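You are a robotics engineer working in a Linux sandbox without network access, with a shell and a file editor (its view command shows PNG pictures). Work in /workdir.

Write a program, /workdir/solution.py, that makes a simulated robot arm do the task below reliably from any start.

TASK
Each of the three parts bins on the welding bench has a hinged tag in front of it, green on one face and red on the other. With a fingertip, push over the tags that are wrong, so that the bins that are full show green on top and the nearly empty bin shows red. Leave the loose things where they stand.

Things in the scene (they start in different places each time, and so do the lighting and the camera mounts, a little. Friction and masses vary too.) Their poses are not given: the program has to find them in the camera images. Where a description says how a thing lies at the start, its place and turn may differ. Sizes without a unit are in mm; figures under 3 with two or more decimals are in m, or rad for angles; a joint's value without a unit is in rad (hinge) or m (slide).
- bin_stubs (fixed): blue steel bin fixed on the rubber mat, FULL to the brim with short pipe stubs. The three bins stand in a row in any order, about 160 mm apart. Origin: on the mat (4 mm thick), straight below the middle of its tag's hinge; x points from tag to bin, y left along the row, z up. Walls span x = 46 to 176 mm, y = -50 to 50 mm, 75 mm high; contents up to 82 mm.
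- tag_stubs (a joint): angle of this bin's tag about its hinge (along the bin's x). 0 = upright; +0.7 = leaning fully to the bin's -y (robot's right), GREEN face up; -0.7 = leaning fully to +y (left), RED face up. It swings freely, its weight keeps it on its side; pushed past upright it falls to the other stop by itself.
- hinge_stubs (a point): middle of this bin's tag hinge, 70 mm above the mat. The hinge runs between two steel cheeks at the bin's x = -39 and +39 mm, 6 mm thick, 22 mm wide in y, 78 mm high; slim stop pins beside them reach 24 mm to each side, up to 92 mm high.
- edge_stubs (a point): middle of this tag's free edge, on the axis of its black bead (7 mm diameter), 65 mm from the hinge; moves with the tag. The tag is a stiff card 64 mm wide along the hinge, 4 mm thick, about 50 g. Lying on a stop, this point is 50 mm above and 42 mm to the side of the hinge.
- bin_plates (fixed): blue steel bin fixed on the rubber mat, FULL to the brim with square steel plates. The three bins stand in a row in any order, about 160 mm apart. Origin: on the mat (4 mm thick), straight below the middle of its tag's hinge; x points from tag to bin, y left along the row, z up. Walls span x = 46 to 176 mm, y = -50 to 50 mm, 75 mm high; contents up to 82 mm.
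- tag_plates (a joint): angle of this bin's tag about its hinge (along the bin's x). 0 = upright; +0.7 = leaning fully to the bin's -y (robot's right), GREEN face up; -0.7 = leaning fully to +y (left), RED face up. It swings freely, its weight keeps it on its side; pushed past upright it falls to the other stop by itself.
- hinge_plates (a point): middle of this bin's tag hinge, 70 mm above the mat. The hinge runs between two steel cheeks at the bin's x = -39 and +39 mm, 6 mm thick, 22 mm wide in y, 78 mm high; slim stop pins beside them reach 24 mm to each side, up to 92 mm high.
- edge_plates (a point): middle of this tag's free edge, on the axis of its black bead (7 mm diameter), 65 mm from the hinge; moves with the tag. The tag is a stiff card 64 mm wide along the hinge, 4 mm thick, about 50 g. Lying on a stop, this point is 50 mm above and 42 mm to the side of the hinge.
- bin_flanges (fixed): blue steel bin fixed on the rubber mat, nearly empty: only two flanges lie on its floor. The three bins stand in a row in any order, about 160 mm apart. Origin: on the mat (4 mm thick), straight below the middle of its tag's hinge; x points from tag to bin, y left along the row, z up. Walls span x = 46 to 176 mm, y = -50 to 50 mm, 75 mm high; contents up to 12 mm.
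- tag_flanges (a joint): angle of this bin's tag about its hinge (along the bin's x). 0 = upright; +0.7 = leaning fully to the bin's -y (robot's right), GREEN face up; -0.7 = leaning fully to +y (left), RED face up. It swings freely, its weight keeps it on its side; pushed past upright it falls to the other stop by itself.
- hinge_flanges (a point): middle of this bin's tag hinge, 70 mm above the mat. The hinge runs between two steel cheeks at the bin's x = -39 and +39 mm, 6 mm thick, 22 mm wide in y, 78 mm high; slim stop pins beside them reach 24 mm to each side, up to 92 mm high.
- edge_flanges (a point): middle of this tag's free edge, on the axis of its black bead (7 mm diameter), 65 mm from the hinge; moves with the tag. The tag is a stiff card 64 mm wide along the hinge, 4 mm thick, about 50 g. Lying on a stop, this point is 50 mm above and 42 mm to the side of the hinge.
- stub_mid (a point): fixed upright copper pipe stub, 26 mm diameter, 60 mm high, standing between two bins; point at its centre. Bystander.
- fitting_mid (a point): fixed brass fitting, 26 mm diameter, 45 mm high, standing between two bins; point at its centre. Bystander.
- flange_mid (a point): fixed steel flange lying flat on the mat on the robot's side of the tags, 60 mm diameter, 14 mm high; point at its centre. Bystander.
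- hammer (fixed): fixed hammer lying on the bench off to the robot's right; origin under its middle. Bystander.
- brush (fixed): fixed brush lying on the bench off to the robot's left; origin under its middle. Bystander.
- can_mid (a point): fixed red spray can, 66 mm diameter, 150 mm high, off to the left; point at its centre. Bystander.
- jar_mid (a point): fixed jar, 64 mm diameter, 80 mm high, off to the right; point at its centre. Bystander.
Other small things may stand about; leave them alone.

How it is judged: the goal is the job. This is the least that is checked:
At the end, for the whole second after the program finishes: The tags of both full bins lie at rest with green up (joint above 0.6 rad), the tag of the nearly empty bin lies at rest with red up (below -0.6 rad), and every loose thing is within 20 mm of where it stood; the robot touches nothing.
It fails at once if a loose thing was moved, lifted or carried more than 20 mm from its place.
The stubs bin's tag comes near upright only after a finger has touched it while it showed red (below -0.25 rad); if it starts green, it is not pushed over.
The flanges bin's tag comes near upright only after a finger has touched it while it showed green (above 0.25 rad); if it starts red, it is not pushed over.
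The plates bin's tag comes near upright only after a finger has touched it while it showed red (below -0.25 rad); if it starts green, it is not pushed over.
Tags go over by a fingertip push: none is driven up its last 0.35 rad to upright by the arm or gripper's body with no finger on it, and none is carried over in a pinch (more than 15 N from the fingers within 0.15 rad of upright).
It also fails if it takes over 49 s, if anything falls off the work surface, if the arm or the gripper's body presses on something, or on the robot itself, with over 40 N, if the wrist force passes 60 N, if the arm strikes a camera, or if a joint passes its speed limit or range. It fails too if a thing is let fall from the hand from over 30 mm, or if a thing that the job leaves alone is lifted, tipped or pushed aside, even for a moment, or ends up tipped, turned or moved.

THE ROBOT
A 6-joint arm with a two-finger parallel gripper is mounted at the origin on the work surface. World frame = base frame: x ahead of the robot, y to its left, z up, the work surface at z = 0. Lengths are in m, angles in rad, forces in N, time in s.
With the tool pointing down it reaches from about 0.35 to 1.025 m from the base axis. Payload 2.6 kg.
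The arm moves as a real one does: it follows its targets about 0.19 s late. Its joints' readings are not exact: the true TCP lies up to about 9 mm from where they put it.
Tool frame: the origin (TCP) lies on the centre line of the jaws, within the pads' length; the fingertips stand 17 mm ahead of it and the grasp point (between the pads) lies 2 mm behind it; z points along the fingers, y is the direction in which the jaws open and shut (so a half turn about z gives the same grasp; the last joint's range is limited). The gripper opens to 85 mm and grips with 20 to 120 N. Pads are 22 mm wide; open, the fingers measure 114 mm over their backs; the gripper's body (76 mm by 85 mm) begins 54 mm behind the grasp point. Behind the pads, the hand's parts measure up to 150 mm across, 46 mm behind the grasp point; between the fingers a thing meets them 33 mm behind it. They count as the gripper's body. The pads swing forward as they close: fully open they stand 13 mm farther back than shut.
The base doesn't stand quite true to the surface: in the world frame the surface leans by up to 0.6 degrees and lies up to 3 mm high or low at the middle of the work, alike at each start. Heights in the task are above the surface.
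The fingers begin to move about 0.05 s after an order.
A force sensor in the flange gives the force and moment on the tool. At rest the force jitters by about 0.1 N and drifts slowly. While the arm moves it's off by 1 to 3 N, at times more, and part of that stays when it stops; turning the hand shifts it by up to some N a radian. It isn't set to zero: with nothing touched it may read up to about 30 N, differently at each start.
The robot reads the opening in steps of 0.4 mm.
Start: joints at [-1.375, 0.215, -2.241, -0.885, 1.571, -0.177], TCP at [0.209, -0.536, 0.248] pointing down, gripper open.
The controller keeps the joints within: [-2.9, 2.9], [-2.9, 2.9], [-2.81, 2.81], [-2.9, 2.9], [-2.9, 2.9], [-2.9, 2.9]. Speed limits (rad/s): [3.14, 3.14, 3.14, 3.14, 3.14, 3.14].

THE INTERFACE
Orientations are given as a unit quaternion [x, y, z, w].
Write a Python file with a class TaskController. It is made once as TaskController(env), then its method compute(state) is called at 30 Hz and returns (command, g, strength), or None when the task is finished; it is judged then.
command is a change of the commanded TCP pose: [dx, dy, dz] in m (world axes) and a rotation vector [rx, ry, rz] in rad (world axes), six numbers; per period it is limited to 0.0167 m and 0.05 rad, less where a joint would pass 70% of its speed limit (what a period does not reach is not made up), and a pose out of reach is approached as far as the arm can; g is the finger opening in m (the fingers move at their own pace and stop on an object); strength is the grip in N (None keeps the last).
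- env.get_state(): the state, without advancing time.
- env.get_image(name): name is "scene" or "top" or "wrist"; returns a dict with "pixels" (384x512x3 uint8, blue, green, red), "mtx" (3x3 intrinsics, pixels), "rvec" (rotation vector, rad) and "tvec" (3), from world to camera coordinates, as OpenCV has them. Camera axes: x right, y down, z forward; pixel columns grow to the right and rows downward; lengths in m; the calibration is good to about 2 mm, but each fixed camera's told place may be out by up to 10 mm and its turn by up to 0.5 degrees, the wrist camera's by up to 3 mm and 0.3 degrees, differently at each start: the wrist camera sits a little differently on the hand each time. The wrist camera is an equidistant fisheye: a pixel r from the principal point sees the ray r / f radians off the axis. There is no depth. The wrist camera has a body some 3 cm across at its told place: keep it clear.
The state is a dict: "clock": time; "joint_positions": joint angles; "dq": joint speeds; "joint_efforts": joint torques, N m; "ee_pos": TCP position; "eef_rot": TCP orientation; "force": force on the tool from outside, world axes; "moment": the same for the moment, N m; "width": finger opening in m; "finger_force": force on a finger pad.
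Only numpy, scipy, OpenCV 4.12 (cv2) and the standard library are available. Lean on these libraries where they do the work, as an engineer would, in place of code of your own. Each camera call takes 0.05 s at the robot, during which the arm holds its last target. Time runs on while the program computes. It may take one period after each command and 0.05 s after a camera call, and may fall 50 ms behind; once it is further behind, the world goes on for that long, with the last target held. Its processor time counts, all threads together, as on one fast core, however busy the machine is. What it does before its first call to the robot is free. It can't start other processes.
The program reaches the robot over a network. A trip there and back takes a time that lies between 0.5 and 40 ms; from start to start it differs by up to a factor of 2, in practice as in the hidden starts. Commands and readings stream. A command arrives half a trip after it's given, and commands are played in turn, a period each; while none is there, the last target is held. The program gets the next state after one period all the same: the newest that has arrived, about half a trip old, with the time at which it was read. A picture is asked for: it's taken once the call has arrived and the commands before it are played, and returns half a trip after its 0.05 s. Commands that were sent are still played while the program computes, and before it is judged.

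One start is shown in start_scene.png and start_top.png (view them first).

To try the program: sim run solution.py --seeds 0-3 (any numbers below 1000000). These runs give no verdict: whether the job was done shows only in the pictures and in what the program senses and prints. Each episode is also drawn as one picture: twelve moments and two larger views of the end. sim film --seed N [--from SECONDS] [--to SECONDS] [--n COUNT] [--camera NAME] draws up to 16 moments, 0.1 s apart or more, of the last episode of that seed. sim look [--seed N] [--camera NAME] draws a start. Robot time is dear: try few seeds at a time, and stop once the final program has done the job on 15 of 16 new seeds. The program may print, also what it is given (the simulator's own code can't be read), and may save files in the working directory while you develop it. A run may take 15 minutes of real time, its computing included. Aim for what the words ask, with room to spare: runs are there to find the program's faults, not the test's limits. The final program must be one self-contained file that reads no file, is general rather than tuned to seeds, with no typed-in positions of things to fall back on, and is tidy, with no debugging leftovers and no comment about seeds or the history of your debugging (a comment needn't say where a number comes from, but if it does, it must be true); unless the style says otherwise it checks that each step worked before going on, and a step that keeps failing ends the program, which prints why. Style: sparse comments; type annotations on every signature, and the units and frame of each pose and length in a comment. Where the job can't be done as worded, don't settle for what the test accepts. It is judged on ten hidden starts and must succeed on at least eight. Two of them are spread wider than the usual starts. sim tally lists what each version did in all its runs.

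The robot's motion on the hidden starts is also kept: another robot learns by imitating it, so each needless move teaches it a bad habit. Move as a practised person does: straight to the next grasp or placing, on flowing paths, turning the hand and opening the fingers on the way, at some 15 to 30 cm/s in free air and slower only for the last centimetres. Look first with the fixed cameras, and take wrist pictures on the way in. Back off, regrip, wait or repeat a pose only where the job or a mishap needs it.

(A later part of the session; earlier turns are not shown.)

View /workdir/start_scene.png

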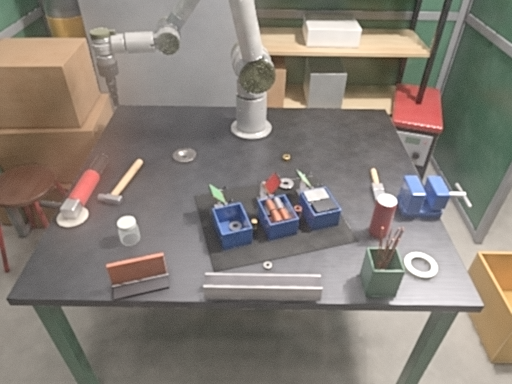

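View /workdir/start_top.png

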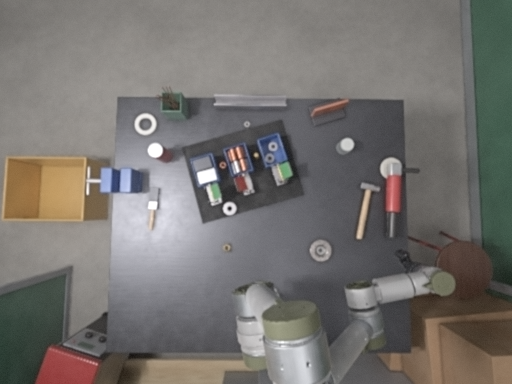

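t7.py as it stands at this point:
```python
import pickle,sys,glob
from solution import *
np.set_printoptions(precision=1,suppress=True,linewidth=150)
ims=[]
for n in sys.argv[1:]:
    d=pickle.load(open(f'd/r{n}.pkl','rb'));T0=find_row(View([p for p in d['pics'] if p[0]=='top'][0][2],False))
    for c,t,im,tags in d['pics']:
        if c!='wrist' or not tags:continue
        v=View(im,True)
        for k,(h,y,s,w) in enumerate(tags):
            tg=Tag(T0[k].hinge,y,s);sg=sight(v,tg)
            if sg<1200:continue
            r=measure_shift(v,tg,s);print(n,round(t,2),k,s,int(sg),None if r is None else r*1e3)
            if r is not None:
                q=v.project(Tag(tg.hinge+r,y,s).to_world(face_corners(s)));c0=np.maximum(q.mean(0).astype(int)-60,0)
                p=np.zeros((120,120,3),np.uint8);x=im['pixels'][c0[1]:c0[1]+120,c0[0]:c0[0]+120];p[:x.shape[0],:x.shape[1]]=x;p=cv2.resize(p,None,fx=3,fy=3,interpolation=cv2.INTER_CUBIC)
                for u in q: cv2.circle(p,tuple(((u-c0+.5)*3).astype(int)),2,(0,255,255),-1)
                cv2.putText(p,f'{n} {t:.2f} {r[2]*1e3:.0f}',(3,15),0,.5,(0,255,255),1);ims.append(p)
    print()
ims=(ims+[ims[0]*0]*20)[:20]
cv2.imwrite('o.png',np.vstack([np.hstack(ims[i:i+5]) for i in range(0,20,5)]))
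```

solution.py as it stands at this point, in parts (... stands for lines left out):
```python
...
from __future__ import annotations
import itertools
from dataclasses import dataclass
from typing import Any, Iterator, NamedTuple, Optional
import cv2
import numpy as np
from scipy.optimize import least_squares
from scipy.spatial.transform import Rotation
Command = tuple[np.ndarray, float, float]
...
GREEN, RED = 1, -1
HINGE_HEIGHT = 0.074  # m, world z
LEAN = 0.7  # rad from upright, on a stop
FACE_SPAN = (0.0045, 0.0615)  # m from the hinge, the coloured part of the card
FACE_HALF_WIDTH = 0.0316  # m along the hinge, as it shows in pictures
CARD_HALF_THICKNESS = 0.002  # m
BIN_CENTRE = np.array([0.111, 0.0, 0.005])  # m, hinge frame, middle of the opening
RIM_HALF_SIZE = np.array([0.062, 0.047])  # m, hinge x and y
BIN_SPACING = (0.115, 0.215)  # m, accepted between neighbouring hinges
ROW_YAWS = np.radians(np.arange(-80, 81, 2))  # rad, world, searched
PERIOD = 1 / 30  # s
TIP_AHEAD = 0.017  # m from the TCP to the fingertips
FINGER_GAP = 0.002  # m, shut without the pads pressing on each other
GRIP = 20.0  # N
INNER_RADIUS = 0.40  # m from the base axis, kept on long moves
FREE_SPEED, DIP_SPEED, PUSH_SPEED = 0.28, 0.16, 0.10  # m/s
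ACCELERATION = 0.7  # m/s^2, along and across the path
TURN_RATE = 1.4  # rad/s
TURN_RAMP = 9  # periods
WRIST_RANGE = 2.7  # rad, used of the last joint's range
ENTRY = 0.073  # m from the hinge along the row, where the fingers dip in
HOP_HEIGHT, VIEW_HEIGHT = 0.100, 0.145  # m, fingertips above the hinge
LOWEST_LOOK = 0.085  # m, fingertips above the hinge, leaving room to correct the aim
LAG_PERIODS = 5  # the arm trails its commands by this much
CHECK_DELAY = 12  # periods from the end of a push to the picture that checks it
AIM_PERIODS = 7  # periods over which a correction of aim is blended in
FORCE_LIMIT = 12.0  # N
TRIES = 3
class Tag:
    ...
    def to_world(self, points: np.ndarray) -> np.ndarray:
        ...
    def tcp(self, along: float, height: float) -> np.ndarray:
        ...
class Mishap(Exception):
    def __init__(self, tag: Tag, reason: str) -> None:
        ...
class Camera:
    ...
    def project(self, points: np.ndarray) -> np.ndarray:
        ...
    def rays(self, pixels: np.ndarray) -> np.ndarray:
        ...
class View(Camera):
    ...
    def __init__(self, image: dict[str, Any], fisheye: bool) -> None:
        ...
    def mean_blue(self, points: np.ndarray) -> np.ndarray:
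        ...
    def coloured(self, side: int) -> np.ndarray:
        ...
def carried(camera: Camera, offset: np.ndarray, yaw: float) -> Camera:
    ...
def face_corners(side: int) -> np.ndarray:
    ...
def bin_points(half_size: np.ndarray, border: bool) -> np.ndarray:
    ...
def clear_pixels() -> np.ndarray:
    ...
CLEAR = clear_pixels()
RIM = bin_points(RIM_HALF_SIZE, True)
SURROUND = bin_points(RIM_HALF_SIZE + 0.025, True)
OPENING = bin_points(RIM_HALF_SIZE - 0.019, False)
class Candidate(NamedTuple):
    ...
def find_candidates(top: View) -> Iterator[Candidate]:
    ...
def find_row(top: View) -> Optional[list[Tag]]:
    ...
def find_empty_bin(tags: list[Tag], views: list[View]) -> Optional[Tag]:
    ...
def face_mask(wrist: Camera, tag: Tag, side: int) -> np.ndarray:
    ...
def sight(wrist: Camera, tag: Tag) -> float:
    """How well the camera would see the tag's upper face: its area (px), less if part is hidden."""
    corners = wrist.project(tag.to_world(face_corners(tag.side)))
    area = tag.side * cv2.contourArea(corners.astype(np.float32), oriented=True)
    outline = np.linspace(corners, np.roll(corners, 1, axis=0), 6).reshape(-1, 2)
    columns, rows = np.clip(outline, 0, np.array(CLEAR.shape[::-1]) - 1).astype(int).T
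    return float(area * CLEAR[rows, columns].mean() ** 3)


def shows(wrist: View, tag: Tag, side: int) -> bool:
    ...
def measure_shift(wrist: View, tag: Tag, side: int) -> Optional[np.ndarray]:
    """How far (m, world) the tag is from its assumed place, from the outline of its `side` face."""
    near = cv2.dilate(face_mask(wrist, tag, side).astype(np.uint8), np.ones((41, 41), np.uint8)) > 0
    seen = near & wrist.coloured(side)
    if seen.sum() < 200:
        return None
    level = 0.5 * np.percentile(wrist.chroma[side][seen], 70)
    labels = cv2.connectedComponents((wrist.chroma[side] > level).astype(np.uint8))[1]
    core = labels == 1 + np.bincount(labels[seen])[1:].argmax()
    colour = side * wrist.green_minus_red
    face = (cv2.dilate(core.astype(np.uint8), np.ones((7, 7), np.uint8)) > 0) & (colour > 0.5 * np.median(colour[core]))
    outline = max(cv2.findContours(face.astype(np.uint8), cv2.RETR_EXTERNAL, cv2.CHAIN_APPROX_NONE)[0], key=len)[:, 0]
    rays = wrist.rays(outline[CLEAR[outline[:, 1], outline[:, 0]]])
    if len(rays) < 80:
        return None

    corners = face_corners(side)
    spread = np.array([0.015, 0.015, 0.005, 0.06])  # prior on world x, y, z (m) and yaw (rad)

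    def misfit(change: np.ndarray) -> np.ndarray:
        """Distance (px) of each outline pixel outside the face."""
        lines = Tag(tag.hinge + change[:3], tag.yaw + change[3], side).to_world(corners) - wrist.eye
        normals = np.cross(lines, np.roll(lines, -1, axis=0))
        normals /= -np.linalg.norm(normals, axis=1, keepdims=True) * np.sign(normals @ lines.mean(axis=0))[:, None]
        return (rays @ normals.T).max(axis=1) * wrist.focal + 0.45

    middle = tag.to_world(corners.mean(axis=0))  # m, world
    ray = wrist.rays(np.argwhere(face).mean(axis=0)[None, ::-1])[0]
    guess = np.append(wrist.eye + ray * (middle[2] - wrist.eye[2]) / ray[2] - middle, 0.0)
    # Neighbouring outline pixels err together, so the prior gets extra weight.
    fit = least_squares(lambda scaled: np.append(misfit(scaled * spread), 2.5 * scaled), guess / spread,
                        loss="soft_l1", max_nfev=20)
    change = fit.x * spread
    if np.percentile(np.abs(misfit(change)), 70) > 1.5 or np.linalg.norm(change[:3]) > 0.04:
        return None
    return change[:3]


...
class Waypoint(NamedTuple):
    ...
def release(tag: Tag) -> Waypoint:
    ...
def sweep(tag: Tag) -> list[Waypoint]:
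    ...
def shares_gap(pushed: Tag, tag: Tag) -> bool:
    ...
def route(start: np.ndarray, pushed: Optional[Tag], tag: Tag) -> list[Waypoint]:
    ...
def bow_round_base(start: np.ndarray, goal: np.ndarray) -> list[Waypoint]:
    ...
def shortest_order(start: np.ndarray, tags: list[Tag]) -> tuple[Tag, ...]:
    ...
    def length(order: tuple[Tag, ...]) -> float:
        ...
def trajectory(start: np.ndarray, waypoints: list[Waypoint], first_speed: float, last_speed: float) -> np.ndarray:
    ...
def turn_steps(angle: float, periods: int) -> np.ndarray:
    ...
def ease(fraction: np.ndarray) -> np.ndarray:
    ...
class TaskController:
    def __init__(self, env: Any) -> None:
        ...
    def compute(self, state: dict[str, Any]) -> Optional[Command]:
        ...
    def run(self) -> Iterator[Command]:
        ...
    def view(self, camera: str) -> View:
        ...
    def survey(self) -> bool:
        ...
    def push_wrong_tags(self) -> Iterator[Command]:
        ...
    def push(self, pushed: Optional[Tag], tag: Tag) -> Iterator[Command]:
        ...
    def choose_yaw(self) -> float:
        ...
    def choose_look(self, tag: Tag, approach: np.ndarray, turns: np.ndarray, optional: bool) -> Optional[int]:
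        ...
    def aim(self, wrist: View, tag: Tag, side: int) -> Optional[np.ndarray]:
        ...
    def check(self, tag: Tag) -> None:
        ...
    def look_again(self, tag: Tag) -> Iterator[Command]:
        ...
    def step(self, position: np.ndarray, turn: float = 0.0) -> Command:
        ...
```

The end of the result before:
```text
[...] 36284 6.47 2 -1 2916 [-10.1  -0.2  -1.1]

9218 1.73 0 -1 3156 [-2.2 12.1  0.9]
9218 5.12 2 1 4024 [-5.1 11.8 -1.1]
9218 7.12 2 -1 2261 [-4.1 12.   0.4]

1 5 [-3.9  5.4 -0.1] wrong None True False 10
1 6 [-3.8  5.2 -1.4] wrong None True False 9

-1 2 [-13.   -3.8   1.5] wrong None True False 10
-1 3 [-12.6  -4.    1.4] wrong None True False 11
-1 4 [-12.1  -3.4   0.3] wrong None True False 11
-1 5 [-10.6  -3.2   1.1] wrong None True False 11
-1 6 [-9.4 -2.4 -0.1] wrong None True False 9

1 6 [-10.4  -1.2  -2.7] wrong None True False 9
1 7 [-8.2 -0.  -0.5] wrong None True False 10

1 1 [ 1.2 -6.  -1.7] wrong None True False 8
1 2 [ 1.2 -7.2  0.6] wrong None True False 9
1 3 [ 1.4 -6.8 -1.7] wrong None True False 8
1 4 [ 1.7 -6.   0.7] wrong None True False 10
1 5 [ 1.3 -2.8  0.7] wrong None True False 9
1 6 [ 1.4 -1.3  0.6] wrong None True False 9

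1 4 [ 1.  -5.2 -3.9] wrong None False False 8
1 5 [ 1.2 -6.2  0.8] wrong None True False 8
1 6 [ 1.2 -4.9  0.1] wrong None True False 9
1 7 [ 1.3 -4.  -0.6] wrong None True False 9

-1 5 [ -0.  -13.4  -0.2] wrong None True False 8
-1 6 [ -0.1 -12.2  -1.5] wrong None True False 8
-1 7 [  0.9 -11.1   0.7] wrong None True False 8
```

```bash
cd /workdir; python3 - <<'E'
s=open('solution.py').read()
def rep(a,b):
    global s
    assert s.count(a)==1,a
    s=s.replace(a,b)
rep('0.015, 0.015, 0.005, 0.06','0.015, 0.015, 0.003, 0.06')
rep('''    outline = np.linspace(corners, np.roll(corners, 1, axis=0), 6).reshape(-1, 2)
''','''    padded = corners + 0.35 * (corners - corners.mean(axis=0))
    outline = np.linspace(padded, np.roll(padded, 1, axis=0), 6).reshape(-1, 2)
''')
rep('its area (px), less if part is hidden.','its area (px), less near the hand or the border.')
open('solution.py','w').write(s)
E
sed -i 's/sg<1200/sg<300/' t7.py; python3 t7.py 32755 12889 833 15376; python3 t5.py | cut -c1-70; cat solution.py
```

```text
32755 2.21 0 1 2932 [-15.5  21.2   8.1]
32755 2.21 1 -1 1227 [-9.8 11.9 -3.9]
32755 4.33 1 1 703 None
32755 4.33 2 1 1085 [-8.7 10.9 -2.2]
32755 5.66 1 -1 3035 [-9.1  8.5 -0.1]
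32755 5.66 1 -1 3050 [-9.2  8.5 -0.3]
32755 8.24 1 1 789 [-10.   10.8  -1.1]
32755 8.24 2 1 442 None
32755 10.27 2 -1 931 [-10.1  11.2   0.3]

12889 2.88 1 1 3115 [-1.9 16.3 -4.7]
12889 4.72 1 -1 1379 [-3.4 17.4  1.3]
12889 4.72 2 -1 595 [0.4 9.  0.2]
12889 5.12 2 -1 5569 [-0.3 10.3  4.8]
12889 7.67 2 1 1494 [-2.1 11.4 -5. ]

833 2.11 0 -1 1616 [ 5.8  8.9 -2.3]
833 4.47 0 1 1253 [ 7.3  8.7 -3.8]
833 5.62 2 1 4296 [ 6.1  7.7 -4.3]
833 7.62 2 -1 1596 [ 5.8  7.5 -1.6]

15376 2.01 0 -1 1412 [-0.1  7.3 -0.5]
15376 4.47 0 1 1028 [ 2.  10.2 -4.6]
15376 4.47 1 1 574 None
15376 6.47 1 -1 1548 [ 3.2 11.5 -4.9]
15376 6.47 2 1 3471 [ 3.9  9.3 -4.2]

-45 0.42 0 (1, -1, 1) [(3042, 0), (5287, 16)] T 6.4 rmin 0.304 q6 -1.7
-45 0.42 0 (-1, 1, 1) [(2264, 19), '-'] T 6.0 rmin 0.323 q6 -1.48 yawe
-45 0.42 0 (1, 1, -1) [(3042, 0), (5276, 16)] T 7.0 rmin 0.304 q6 -1.7
-45 0.42 0 (-1, 1, 1) [(2264, 19), (4203, 0)] T 7.0 rmin 0.322 q6 -1.4
-45 0.42 0 (1, 1, -1) [(3052, 0), (5287, 16)] T 6.8 rmin 0.372 q6 -1.2
-45 0.42 0 (1, -1, 1) [(2881, 17), '-'] T 6.3 rmin 0.409 q6 -1.05 yawe
-20 0.5 -0.1 (1, -1, 1) [(3282, 0), (5287, 16)] T 6.5 rmin 0.504 q6 -2
-20 0.5 -0.1 (-1, 1, 1) [(3588, 20), '-'] T 5.7 rmin 0.486 q6 -1.95 ya
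-20 0.5 -0.1 (1, 1, -1) [(3282, 0), (5276, 16)] T 7.1 rmin 0.504 q6 -2
-20 0.5 -0.1 (-1, 1, 1) [(3588, 20), (4203, 0)] T 6.8 rmin 0.486 q6 -1
-20 0.5 -0.1 (1, 1, -1) [(3232, 0), (5287, 16)] T 6.6 rmin 0.483 q6 -1
-20 0.5 -0.1 (1, -1, 1) [(3550, 16), '-'] T 6.1 rmin 0.461 q6 -1.64 ya
0 0.38 0.1 (1, -1, 1) [(3283, 0), (5287, 16)] T 6.8 rmin 0.380 q6 -2.1
0 0.38 0.1 (-1, 1, 1) [(3532, 21), '-'] T 6.2 rmin 0.380 q6 -2.02 yawe
0 0.38 0.1 (1, 1, -1) [(3283, 0), (5276, 16)] T 7.4 rmin 0.380 q6 -2.1
0 0.38 0.1 (-1, 1, 1) [(3532, 21), (4203, 0)] T 7.3 rmin 0.380 q6 -2.0
0 0.38 0.1 (1, 1, -1) [(2967, 0), (5287, 16)] T 7.1 rmin 0.380 q6 -1.8
0 0.38 0.1 (1, -1, 1) [(3475, 19), '-'] T 6.7 rmin 0.379 q6 -1.60 yawe
0 0.6 0 (1, -1, 1) [(3378, 0), (5287, 16)] T 6.8 rmin 0.551 q6 -2.11 y
0 0.6 0 (-1, 1, 1) [(3103, 15), '-'] T 6.1 rmin 0.509 q6 -2.01 yawerr 
0 0.6 0 (1, 1, -1) [(3378, 0), (5276, 16)] T 7.4 rmin 0.551 q6 -2.11 y
0 0.6 0 (-1, 1, 1) [(3103, 15), (4203, 0)] T 7.2 rmin 0.509 q6 -2.01 y
0 0.6 0 (1, 1, -1) [(3264, 0), (5287, 16)] T 7.0 rmin 0.505 q6 -1.88 y
0 0.6 0 (1, -1, 1) [(3252, 15), '-'] T 6.6 rmin 0.465 q6 -1.76 yawerr 
25 0.5 -0.1 (1, -1, 1) [(3510, 0), (5287, 16)] T 7.1 rmin 0.470 q6 -2.
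25 0.5 -0.1 (-1, 1, 1) [(2417, 18), '-'] T 6.2 rmin 0.500 q6 -2.59 yaw
25 0.5 -0.1 (1, 1, -1) [(3510, 0), (5276, 16)] T 7.7 rmin 0.417 q6 -2.
25 0.5 -0.1 (-1, 1, 1) [(2417, 18), (4203, 0)] T 7.3 rmin 0.429 q6 -2.
25 0.5 -0.1 (1, 1, -1) [(3483, 0), (5287, 16)] T 7.1 rmin 0.417 q6 -2.
25 0.5 -0.1 (1, -1, 1) [(2858, 16), '-'] T 6.3 rmin 0.429 q6 -2.42 yaw
45 0.42 -0.12 (1, -1, 1) [(3404, 0), (5129, 15)] T 7.1 rmin 0.375 q6 -
45 0.42 -0.12 (-1, 1, 1) [(2237, 17), '-'] T 6.3 rmin 0.422 q6 -2.66 y
45 0.42 -0.12 (1, 1, -1) [(3404, 0), (5098, 15)] T 7.7 rmin 0.259 q6 -
45 0.42 -0.12 (-1, 1, 1) [(2237, 17), (3885, 0)] T 7.3 rmin 0.295 q6 -
45 0.42 -0.12 (1, 1, -1) [(3279, 0), (5129, 15)] T 7.1 rmin 0.259 q6 -
45 0.42 -0.12 (1, -1, 1) [(3049, 18), '-'] T 6.4 rmin 0.295 q6 -2.59 y
45 0.6 0.1 (1, -1, 1) [(3595, 0), (5287, 16)] T 7.5 rmin 0.543 q6 -2.5
45 0.6 0.1 (-1, 1, 1) [(1511, 19), '-'] T 6.6 rmin 0.495 q6 -2.52 yawe
45 0.6 0.1 (1, 1, -1) [(3595, 0), (5276, 16)] T 8.1 rmin 0.509 q6 -2.5
45 0.6 0.1 (-1, 1, 1) [(1511, 19), (4203, 0)] T 7.7 rmin 0.495 q6 -2.5
45 0.6 0.1 (1, 1, -1) [(3509, 0), (5287, 16)] T 7.5 rmin 0.490 q6 -2.4
45 0.6 0.1 (1, -1, 1) [(2010, 18), '-'] T 6.8 rmin 0.424 q6 -2.37 yawe
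"""Push over the wrong bin tags with the shut fingertips.

The fixed cameras find the row, each tag's colour and the nearly empty bin. The hand then
dips in beside each wrong tag, corrects its aim from a wrist picture on the way down, sweeps
the tag past upright and checks the new colour as it moves on. It pushes with the flat side of
the pads: the fingers' tapered backs would wedge the tag against its hinge.

Lengths are in m, angles in rad, times in s. Frames:
  world: the robot's base frame.
  hinge: origin at the middle of a tag's hinge, x towards its bin, y left along the row, z up.
"""
from __future__ import annotations

import itertools
from dataclasses import dataclass
from typing import Any, Iterator, NamedTuple, Optional

import cv2
import numpy as np
from scipy.optimize import least_squares
from scipy.spatial.transform import Rotation

Command = tuple[np.ndarray, float, float]

# A tag's side is the colour it shows, and the sign of its joint angle.
GREEN, RED = 1, -1

HINGE_HEIGHT = 0.074  # m, world z
LEAN = 0.7  # rad from upright, on a stop
FACE_SPAN = (0.0045, 0.0615)  # m from the hinge, the coloured part of the card
FACE_HALF_WIDTH = 0.0316  # m along the hinge, as it shows in pictures
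CARD_HALF_THICKNESS = 0.002  # m
BIN_CENTRE = np.array([0.111, 0.0, 0.005])  # m, hinge frame, middle of the opening
RIM_HALF_SIZE = np.array([0.062, 0.047])  # m, hinge x and y
BIN_SPACING = (0.115, 0.215)  # m, accepted between neighbouring hinges
ROW_YAWS = np.radians(np.arange(-80, 81, 2))  # rad, world, searched

PERIOD = 1 / 30  # s
TIP_AHEAD = 0.017  # m from the TCP to the fingertips
FINGER_GAP = 0.002  # m, shut without the pads pressing on each other
GRIP = 20.0  # N
INNER_RADIUS = 0.40  # m from the base axis, kept on long moves
FREE_SPEED, DIP_SPEED, PUSH_SPEED = 0.28, 0.16, 0.10  # m/s
ACCELERATION = 0.7  # m/s^2, along and across the path
TURN_RATE = 1.4  # rad/s
TURN_RAMP = 9  # periods
WRIST_RANGE = 2.7  # rad, used of the last joint's range
ENTRY = 0.073  # m from the hinge along the row, where the fingers dip in
HOP_HEIGHT, VIEW_HEIGHT = 0.100, 0.145  # m, fingertips above the hinge
LOWEST_LOOK = 0.085  # m, fingertips above the hinge, leaving room to correct the aim
LAG_PERIODS = 5  # the arm trails its commands by this much
CHECK_DELAY = 12  # periods from the end of a push to the picture that checks it
AIM_PERIODS = 7  # periods over which a correction of aim is blended in
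FORCE_LIMIT = 12.0  # N
TRIES = 3


@dataclass(eq=False)
class Tag:
    hinge: np.ndarray  # m, world
    yaw: float  # rad, hinge frame about world z
    side: int
    wanted: int = GREEN
    name: str = ""
    failures: int = 0

    def to_world(self, points: np.ndarray) -> np.ndarray:
        """Points in the hinge frame (m) to the world frame (m)."""
        cos, sin = np.cos(self.yaw), np.sin(self.yaw)
        return self.hinge + points @ np.array([[cos, sin, 0], [-sin, cos, 0], [0, 0, 1]])

    def tcp(self, along: float, height: float) -> np.ndarray:
        """World TCP (m) with the fingertips `along` m past the hinge, in the direction of
        the push, and `height` m above it."""
        return self.to_world(np.array([0.0, -self.wanted * along, height + TIP_AHEAD]))


class Mishap(Exception):
    def __init__(self, tag: Tag, reason: str) -> None:
        super().__init__(f"{tag.name} tag: {reason}")
        self.tag = tag


# ---------------------------------------------------------------- vision

@dataclass
class Camera:
    focal: float  # px
    centre: np.ndarray  # px
    rotation: np.ndarray  # world to camera
    eye: np.ndarray  # m, world
    fisheye: bool

    def project(self, points: np.ndarray) -> np.ndarray:
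        """World points (m) to pixels."""
        local = (points - self.eye) @ self.rotation.T
        xy, depth = local[..., :2], local[..., 2:]
        if not self.fisheye:
            return self.centre + self.focal * xy / depth
        radius = np.maximum(np.linalg.norm(xy, axis=-1, keepdims=True), 1e-9)
        return self.centre + self.focal * xy * np.arctan2(radius, depth) / radius

    def rays(self, pixels: np.ndarray) -> np.ndarray:
        """Pixels (n x 2) to unit directions in the world frame."""
        xy = (pixels - self.centre) / self.focal
        radius = np.maximum(np.linalg.norm(xy, axis=1, keepdims=True), 1e-9)
        angle = radius if self.fisheye else np.arctan(radius)
        return np.hstack([xy * np.sin(angle) / radius, np.cos(angle)]) @ self.rotation


class View(Camera):
    """A calibrated picture, with maps of how green, red and blue each pixel is."""

    def __init__(self, image: dict[str, Any], fisheye: bool) -> None:
        mtx = np.asarray(image["mtx"], float)
        rotation = cv2.Rodrigues(np.asarray(image["rvec"], float))[0]
        super().__init__(mtx[0, 0], mtx[:2, 2], rotation, -rotation.T @ np.ravel(image["tvec"]), fisheye)
        b, g, r = cv2.split(cv2.GaussianBlur(image["pixels"], (3, 3), 0.6).astype(np.float32))
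        self.brightness = np.maximum(np.maximum(b, g), r) + 20
        # The last term of the red map rejects copper and brass.
        self.chroma = {GREEN: g - np.maximum(r, b), RED: r - np.maximum(g, b) - 2 * np.maximum(g - b, 0)}
        # Linear, and near zero on grey, brass and blue, so that a blurred edge lies at half its height.
        self.green_minus_red = 1.5 * g - r - 0.5 * b
        self.blue = np.clip((b - np.maximum(r, g)) / self.brightness, 0, 0.25)

    def mean_blue(self, points: np.ndarray) -> np.ndarray:
        """Mean blueness over each of m sets of n world points (m x n x 3, in m)."""
        return cv2.remap(self.blue, self.project(points).astype(np.float32), None, cv2.INTER_LINEAR).mean(axis=1)

    def coloured(self, side: int) -> np.ndarray:
        return self.chroma[side] > 0.12 * self.brightness


def carried(camera: Camera, offset: np.ndarray, yaw: float) -> Camera:
    """`camera` turned by `yaw` (rad) about the z axis of its frame, then moved by `offset` (m)."""
    turn = cv2.Rodrigues(np.array([0.0, 0.0, yaw]))[0]
    return Camera(camera.focal, camera.centre, camera.rotation @ turn.T, turn @ camera.eye + offset, camera.fisheye)


def face_corners(side: int) -> np.ndarray:
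    """Corners (m, hinge frame) of the upper face of a tag that lies on its stop."""
    outward = np.array([0, -side * np.sin(LEAN), np.cos(LEAN)])
    normal = np.array([0, side * np.cos(LEAN), np.sin(LEAN)])
    near, far = FACE_SPAN
    return np.array([np.array([end * FACE_HALF_WIDTH, 0, 0]) + reach * outward + CARD_HALF_THICKNESS * normal
                     for end, reach in ((-1, near), (1, near), (1, far), (-1, far))])


def bin_points(half_size: np.ndarray, border: bool) -> np.ndarray:
    """A grid over, or round, a rectangle centred on the bin's opening (m, hinge frame)."""
    grid = np.array(list(itertools.product(np.linspace(-1, 1, 9), repeat=2)))
    if border:
        grid = grid[np.abs(grid).max(axis=1) == 1]
    return BIN_CENTRE + np.pad(grid * half_size, ((0, 0), (0, 1)))


def clear_pixels() -> np.ndarray:
    """The part of the wrist picture that is inside its border and not hidden by the shut hand."""
    hand = np.array([(0, 384), (0, 305), (165, 262), (190, 226), (258, 226), (285, 262), (445, 325), (445, 384)])  # px
    return cv2.fillPoly(np.pad(np.ones((380, 508), np.uint8), 2), [hand.astype(np.int32)], 0) > 0


CLEAR = clear_pixels()
RIM = bin_points(RIM_HALF_SIZE, True)
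SURROUND = bin_points(RIM_HALF_SIZE + 0.025, True)
OPENING = bin_points(RIM_HALF_SIZE - 0.019, False)


class Candidate(NamedTuple):
    """A patch of tag colour: for each of ROW_YAWS, the tag it would be and how well a bin fits behind it."""
    tags: list[Tag]
    scores: np.ndarray


def find_candidates(top: View) -> Iterator[Candidate]:
    for side in (GREEN, RED):
        middle = face_corners(side).mean(axis=0)  # m, hinge frame
        offsets = Rotation.from_euler("z", ROW_YAWS[:, None]).apply(middle)  # m, world axes
        count, labels, stats, _ = cv2.connectedComponentsWithStats(top.coloured(side).astype(np.uint8))
        for label in range(1, count):
            left, upper, width, height, area = stats[label]
            if not 30 < area < 500:
                continue
            rows, columns = np.nonzero(labels[upper:upper + height, left:left + width] == label)
            pixels = np.column_stack([columns + left, rows + upper])
            chroma = top.chroma[side][pixels[:, 1], pixels[:, 0]]
            weights = np.clip(chroma / chroma.max() - 0.4, 0, 0.3)
            ray = top.rays(np.average(pixels, axis=0, weights=weights)[None])[0]
            centre = top.eye + ray * (HINGE_HEIGHT + middle[2] - top.eye[2]) / ray[2]  # m, world
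            tags = [Tag(centre - offset, yaw, side) for offset, yaw in zip(offsets, ROW_YAWS)]
            rim, surround = (top.mean_blue(np.array([tag.to_world(points) for tag in tags]))
                             for points in (RIM, SURROUND))
            if (rim - surround).max() > 0.025:
                yield Candidate(tags, rim - surround)


def find_row(top: View) -> Optional[list[Tag]]:
    """The three tags, from right to left, that best form a row with bins behind them."""
    best, best_score = None, 0.0
    for trio in itertools.combinations(find_candidates(top), 3):
        scores = sum(candidate.scores for candidate in trio)
        index = int(scores.argmax())
        to_row = Rotation.from_euler("z", -ROW_YAWS[index])
        tags = sorted((candidate.tags[index] for candidate in trio), key=lambda tag: to_row.apply(tag.hinge)[1])
        steps = np.diff(to_row.apply([tag.hinge for tag in tags]), axis=0)  # m, hinge axes
        in_row = all(abs(x) < 0.06 and BIN_SPACING[0] < y < BIN_SPACING[1] for x, y, _ in steps)
        if in_row and scores[index] > best_score:
            best, best_score = tags, scores[index]
    return best


def find_empty_bin(tags: list[Tag], views: list[View]) -> Optional[Tag]:
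    """The tag of the one bin that shows its own blue inside, where the others show their contents."""
    openings = np.array([tag.to_world(OPENING) for tag in tags])
    blueness = sum(view.mean_blue(openings) for view in views)
    _, second, first = np.argsort(blueness)
    return tags[first] if blueness[first] > 1.3 * blueness[second] else None


def face_mask(wrist: Camera, tag: Tag, side: int) -> np.ndarray:
    """The pixels where the tag's face is expected if it lies on `side`."""
    mask = np.zeros(CLEAR.shape, np.uint8)
    cv2.fillConvexPoly(mask, wrist.project(tag.to_world(face_corners(side))).round().astype(np.int32), 1)
    return mask > 0


def sight(wrist: Camera, tag: Tag) -> float:
    """How well the camera would see the tag's upper face: its area (px), less near the hand or the border."""
    corners = wrist.project(tag.to_world(face_corners(tag.side)))
    area = tag.side * cv2.contourArea(corners.astype(np.float32), oriented=True)
    padded = corners + 0.35 * (corners - corners.mean(axis=0))
    outline = np.linspace(padded, np.roll(padded, 1, axis=0), 6).reshape(-1, 2)
    columns, rows = np.clip(outline, 0, np.array(CLEAR.shape[::-1]) - 1).astype(int).T
    return float(area * CLEAR[rows, columns].mean() ** 3)


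def shows(wrist: View, tag: Tag, side: int) -> bool:
< truncated lines 307-313 >
...st, tag, side).astype(np.uint8), np.ones((41, 41), np.uint8)) > 0
    seen = near & wrist.coloured(side)
    if seen.sum() < 200:
        return None
    level = 0.5 * np.percentile(wrist.chroma[side][seen], 70)
    labels = cv2.connectedComponents((wrist.chroma[side] > level).astype(np.uint8))[1]
    core = labels == 1 + np.bincount(labels[seen])[1:].argmax()
    colour = side * wrist.green_minus_red
    face = (cv2.dilate(core.astype(np.uint8), np.ones((7, 7), np.uint8)) > 0) & (colour > 0.5 * np.median(colour[core]))
    outline = max(cv2.findContours(face.astype(np.uint8), cv2.RETR_EXTERNAL, cv2.CHAIN_APPROX_NONE)[0], key=len)[:, 0]
    rays = wrist.rays(outline[CLEAR[outline[:, 1], outline[:, 0]]])
    if len(rays) < 80:
        return None

    corners = face_corners(side)
    spread = np.array([0.015, 0.015, 0.003, 0.06])  # prior on world x, y, z (m) and yaw (rad)

    def misfit(change: np.ndarray) -> np.ndarray:
        """Distance (px) of each outline pixel outside the face."""
        lines = Tag(tag.hinge + change[:3], tag.yaw + change[3], side).to_world(corners) - wrist.eye
        normals = np.cross(lines, np.roll(lines, -1, axis=0))
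        normals /= -np.linalg.norm(normals, axis=1, keepdims=True) * np.sign(normals @ lines.mean(axis=0))[:, None]
        return (rays @ normals.T).max(axis=1) * wrist.focal + 0.45

    middle = tag.to_world(corners.mean(axis=0))  # m, world
    ray = wrist.rays(np.argwhere(face).mean(axis=0)[None, ::-1])[0]
    guess = np.append(wrist.eye + ray * (middle[2] - wrist.eye[2]) / ray[2] - middle, 0.0)
    # Neighbouring outline pixels err together, so the prior gets extra weight.
    fit = least_squares(lambda scaled: np.append(misfit(scaled * spread), 2.5 * scaled), guess / spread,
                        loss="soft_l1", max_nfev=20)
    change = fit.x * spread
    if np.percentile(np.abs(misfit(change)), 70) > 1.5 or np.linalg.norm(change[:3]) > 0.04:
        return None
    return change[:3]


# ---------------------------------------------------------------- paths

class Waypoint(NamedTuple):
    position: np.ndarray  # m, world TCP
    rounding: float  # m before and after the corner
    speed: float  # m/s, at most, on the way to it


def release(tag: Tag) -> Waypoint:
    """The follow-through, well past upright."""
    return Waypoint(tag.tcp(0.017, 0.053), 0.016, PUSH_SPEED)


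def sweep(tag: Tag) -> list[Waypoint]:
    """Under the bead and up along its arc, so that it hardly slides on the finger."""
    return [Waypoint(tag.tcp(-ENTRY, 0.019), 0.014, DIP_SPEED),
            Waypoint(tag.tcp(-0.039, 0.045), 0.014, PUSH_SPEED),
            Waypoint(tag.tcp(-0.005, 0.050), 0.0, PUSH_SPEED)]


def shares_gap(pushed: Tag, tag: Tag) -> bool:
    """Whether both tags are pushed from the gap between them, so that the fingers can stay low."""
    return (pushed.wanted != tag.wanted
            and np.linalg.norm(pushed.tcp(-ENTRY, 0) - tag.tcp(-ENTRY, 0)) < ENTRY + 0.02)


def route(start: np.ndarray, pushed: Optional[Tag], tag: Tag) -> list[Waypoint]:
    """From `start` (m, world TCP), at the end of the push on `pushed` or in free air, through the push on `tag`."""
    if pushed is None:
        above = tag.tcp(-ENTRY, VIEW_HEIGHT)
        return bow_round_base(start, above) + [Waypoint(above, 0.075, FREE_SPEED)] + sweep(tag)
    if shares_gap(pushed, tag):
        return [release(pushed)] + sweep(tag)
    above = tag.tcp(-ENTRY, HOP_HEIGHT)
    lift = pushed.tcp(0.017, HOP_HEIGHT)
    lift += 0.02 * (above - lift) / np.linalg.norm(above - lift)
    return [release(pushed), Waypoint(lift, 0.03, FREE_SPEED), Waypoint(above, 0.038, FREE_SPEED)] + sweep(tag)


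def bow_round_base(start: np.ndarray, goal: np.ndarray) -> list[Waypoint]:
    """A via point, if the line from `start` to `goal` (m, world) passes too near the base."""
    line = np.linspace(start, goal, 21)[4:-4]
    radii = np.linalg.norm(line[:, :2], axis=1)
    if radii.min() >= INNER_RADIUS:
        return []
    via = line[radii.argmin()]
    via[:2] *= INNER_RADIUS / radii.min()
    return [Waypoint(via, 0.2, FREE_SPEED)]


def shortest_order(start: np.ndarray, tags: list[Tag]) -> tuple[Tag, ...]:
    """The order of pushes with the least travel from `start` (m, world TCP)."""
    def length(order: tuple[Tag, ...]) -> float:
        points = [start] + [waypoint.position for pushed, tag in zip((None,) + order, order)
                            for waypoint in route(start, pushed, tag)]
        return float(np.linalg.norm(np.diff(points, axis=0), axis=1).sum())

    return min(itertools.permutations(tags), key=length)


def trajectory(start: np.ndarray, waypoints: list[Waypoint], first_speed: float, last_speed: float) -> np.ndarray:
    """TCP positions (m, world), one per period, from `start` along the rounded waypoints; speeds in m/s."""
    corners = np.array([start] + [waypoint.position for waypoint in waypoints])
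    sides = np.diff(corners, axis=0)
    lengths = np.maximum(np.linalg.norm(sides, axis=1), 1e-9)
    rounding = np.array([0.0] + [waypoint.rounding for waypoint in waypoints[:-1]] + [0.0])
    share = np.minimum(1, 0.98 * lengths / np.maximum(rounding[:-1] + rounding[1:], 1e-9))
    directions = sides / lengths[:, None]
    leave = corners[:-1] + directions * (rounding[:-1] * share)[:, None]
    arrive = corners[1:] - directions * (rounding[1:] * share)[:, None]

    u = np.linspace(0, 1, 41)[1:, None]
    pieces, limits = [start[None]], [[first_speed]]
    for i, waypoint in enumerate(waypoints):
        pieces.append(leave[i] + u * (arrive[i] - leave[i]))
        limits.append(np.full(len(u), waypoint.speed))
        if i + 1 < len(waypoints):
            pieces.append((1 - u) ** 2 * arrive[i] + 2 * u * (1 - u) * waypoint.position + u ** 2 * leave[i + 1])
            limits.append(np.linspace(waypoint.speed, waypoints[i + 1].speed, len(u)))
    points, speeds = np.vstack(pieces), np.concatenate(limits)

    steps = np.diff(points, axis=0)
    step_lengths = np.maximum(np.linalg.norm(steps, axis=1), 1e-9)
    bends = np.linalg.norm(np.diff(steps / step_lengths[:, None], axis=0), axis=1)
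    curvature = 2 * bends / (step_lengths[:-1] + step_lengths[1:])
    speeds[1:-1] = np.minimum(speeds[1:-1], np.sqrt(ACCELERATION / np.maximum(curvature, 1e-6)))
    speeds[-1] = last_speed
    gain = 2 * ACCELERATION * np.append(0, np.cumsum(step_lengths))
    squared = np.minimum(np.minimum.accumulate(speeds ** 2 - gain) + gain,
                         np.minimum.accumulate((speeds ** 2 + gain)[::-1])[::-1] - gain)
    speeds = np.sqrt(np.maximum(squared, 1e-8))
    times = np.append(0, np.cumsum(2 * step_lengths / (speeds[:-1] + speeds[1:])))
    ticks = np.linspace(0, times[-1], int(np.ceil(times[-1] / PERIOD)) + 1)[1:]
    return np.column_stack([np.interp(ticks, times, axis) for axis in points.T])


def turn_steps(angle: float, periods: int) -> np.ndarray:
    """Split `angle` (rad) into even steps with soft ends, over `periods` periods or as many as it needs."""
    cruise = max(periods - TURN_RAMP, int(abs(angle) / (TURN_RATE * PERIOD)) + 1)
    return np.convolve(np.full(cruise, angle / cruise), np.full(TURN_RAMP, 1 / TURN_RAMP))


def ease(fraction: np.ndarray) -> np.ndarray:
    return 0.5 - 0.5 * np.cos(np.pi * np.clip(fraction, 0, 1))


# ---------------------------------------------------------------- control

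class TaskController:
    def __init__(self, env: Any) -> None:
        self.env = env
        self.state: dict[str, Any] = {}
        self.tags: list[Tag] = []
        self.position = np.zeros(3)  # m, world, commanded TCP
        self.velocity = np.zeros(3)  # m/s, world, commanded
        self.yaw = 0.0  # rad, commanded heading of the tool's x about world z
        self.push_yaw = 0.0  # rad, the same, for the pushes
        self.mount: Optional[Camera] = None  # the wrist camera with the TCP at the origin and zero yaw
        self.commands = self.run()

    def compute(self, state: dict[str, Any]) -> Optional[Command]:
        self.state = state
        return next(self.commands, None)

    def run(self) -> Iterator[Command]:
        self.position = np.array(self.state["ee_pos"], float)
        tool_x = Rotation.from_quat(self.state["eef_rot"]).apply([1, 0, 0])
        self.yaw = float(np.arctan2(tool_x[1], tool_x[0]))
        self.mount = carried(carried(self.view("wrist"), -self.position, 0.0), np.zeros(3), -self.yaw)
        if not any(self.survey() for _ in range(TRIES)):
            print("Giving up: the fixed cameras do not show three tagged bins with one nearly empty.")
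            return
        self.push_yaw = self.choose_yaw()
        while True:
            try:
                yield from self.push_wrong_tags()
                print("All tags are right.")
                return
            except Mishap as mishap:
                print(mishap)
                tag = mishap.tag
                tag.failures += 1
                yield from self.look_again(tag)
                if tag.failures >= TRIES and tag.side != tag.wanted:
                    print(f"Giving up: the {tag.name} tag failed {TRIES} times.")
                    return

    def view(self, camera: str) -> View:
        return View(self.env.get_image(camera), fisheye=camera == "wrist")

    def survey(self) -> bool:
        top = self.view("top")
        tags = find_row(top)
        empty = find_empty_bin(tags, [top, self.view("scene")]) if tags else None
        if empty is None:
            return False
        empty.wanted = RED
        for tag, name in zip(tags, ("right", "middle", "left")):
            tag.name = name
        self.tags = tags
        return True

    def push_wrong_tags(self) -> Iterator[Command]:
        pushed = None
        for tag in shortest_order(self.position, [tag for tag in self.tags if tag.side != tag.wanted]):
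            yield from self.push(pushed, tag)
            pushed = tag
        if pushed is not None:
            clear = Waypoint(pushed.tcp(0.017, HOP_HEIGHT + 0.01), 0.0, FREE_SPEED)
            for position in trajectory(self.position, [release(pushed), clear], PUSH_SPEED, 0.0):
                yield self.step(position)
            self.check(pushed)

    def push(self, pushed: Optional[Tag], tag: Tag) -> Iterator[Command]:
        """Go to `tag` and push it over, checking on the way that `pushed`, the one before, has fallen."""
        waypoints = route(self.position, pushed, tag)
        turn = self.push_yaw - self.yaw  # rad
        turn_time = max(abs(turn) / TURN_RATE, PERIOD)  # s
        cruise = max(float(np.linalg.norm(tag.tcp(-ENTRY, VIEW_HEIGHT) - self.position)) / turn_time, DIP_SPEED)  # m/s
        waypoints = [waypoint._replace(speed=min(waypoint.speed, cruise)) for waypoint in waypoints]
        path = trajectory(self.position, waypoints, float(np.linalg.norm(self.velocity)), PUSH_SPEED)
        dip = int(np.argmax(np.linalg.norm((path - tag.tcp(-ENTRY, 0.0))[:, :2], axis=1) < 0.008))
        turns = np.append(turn_steps(turn, dip), np.zeros(len(path)))
        look = self.choose_look(tag, path[:dip + 1], turns, optional=pushed is not None)
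        free_force = None  # N, world

        for i in range(len(path)):
            if pushed is not None and i == CHECK_DELAY:
                self.check(pushed)
            if i == look:
                shift = self.aim(self.view("wrist"), tag, tag.side)
                if shift is None:
                    raise Mishap(tag, "not seen by the wrist camera")
                path[i:] += ease(np.arange(1, len(path) - i + 1) / AIM_PERIODS)[:, None] * shift
            if i == dip:
                free_force = np.array(self.state["force"])
            if free_force is not None and np.linalg.norm(self.state["force"] - free_force) > FORCE_LIMIT:
                self.velocity = np.zeros(3)
                raise Mishap(tag, "the fingers met something firm")
            yield self.step(path[i], turns[i])
        tag.side = tag.wanted

    def choose_yaw(self) -> float:
        """Tool heading (rad, world) with the jaws along the hinges and the camera on the left, or as
        near to that as the last joint allows."""
        x, y, _ = self.tags[0].to_world(np.array([0.0, -ENTRY, 0.0]))  # m, world
        swing = np.arctan2(y, x) - np.arctan2(self.position[1], self.position[0])
        most = self.yaw + swing + self.state["joint_positions"][5] + WRIST_RANGE
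        return float(min(self.tags[0].yaw + np.pi / 2, most))

    def choose_look(self, tag: Tag, approach: np.ndarray, turns: np.ndarray, optional: bool) -> Optional[int]:
        """The period of `approach` (m, world TCP; `turns` in rad) with the best wrist view of the tag, if one will do."""
        yaws = self.yaw + np.cumsum(turns)  # rad, world
        scores = {}
        for i in range(max(len(approach) - 30, CHECK_DELAY + 1 if optional else 0), len(approach)):
            if approach[i, 2] > tag.tcp(0.0, LOWEST_LOOK)[2]:
                reached = max(i - LAG_PERIODS, 0)
                scores[i] = sight(carried(self.mount, approach[reached], yaws[reached]), tag)
        best = max(scores, key=scores.get, default=None)
        return None if best is None or (optional and scores[best] < 2000) else best

    def aim(self, wrist: View, tag: Tag, side: int) -> Optional[np.ndarray]:
        """Move the whole row's estimate to where the wrist camera sees `tag`; returns the shift (m, world)."""
        shift = measure_shift(wrist, tag, side)
        if shift is not None:
            for other in self.tags:
                other.hinge = other.hinge + shift
        return shift

    def check(self, tag: Tag) -> None:
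        if not shows(self.view("wrist"), tag, tag.wanted):
            tag.side = -tag.wanted
            raise Mishap(tag, "not seen to have fallen over")

    def look_again(self, tag: Tag) -> Iterator[Command]:
        """Rise clear, stop above the tag and read its side and place afresh."""
        above = tag.to_world(np.array([0.0, -0.05, VIEW_HEIGHT + TIP_AHEAD]))
        rise = self.position + 0.05 * self.velocity
        rise[2] = max(above[2], rise[2] + 0.005)
        waypoints = [Waypoint(rise, 0.03, DIP_SPEED), Waypoint(above, 0.0, FREE_SPEED)]
        for position in trajectory(self.position, waypoints, 0.0, 0.0):
            yield self.step(position)
        for _ in range(8):
            yield self.step(self.position)
        wrist = self.view("wrist")
        for side in (tag.wanted, -tag.wanted):
            if self.aim(wrist, tag, side) is not None:
                tag.side = side
                return

    def step(self, position: np.ndarray, turn: float = 0.0) -> Command:
        """The command that takes the TCP to `position` (m, world) and turns it by `turn` (rad, about world z)."""
        move = position - self.position
        self.position, self.velocity = position.copy(), move / PERIOD
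        self.yaw += turn
        return np.append(move, [0.0, 0.0, turn]), FINGER_GAP, GRIP
```

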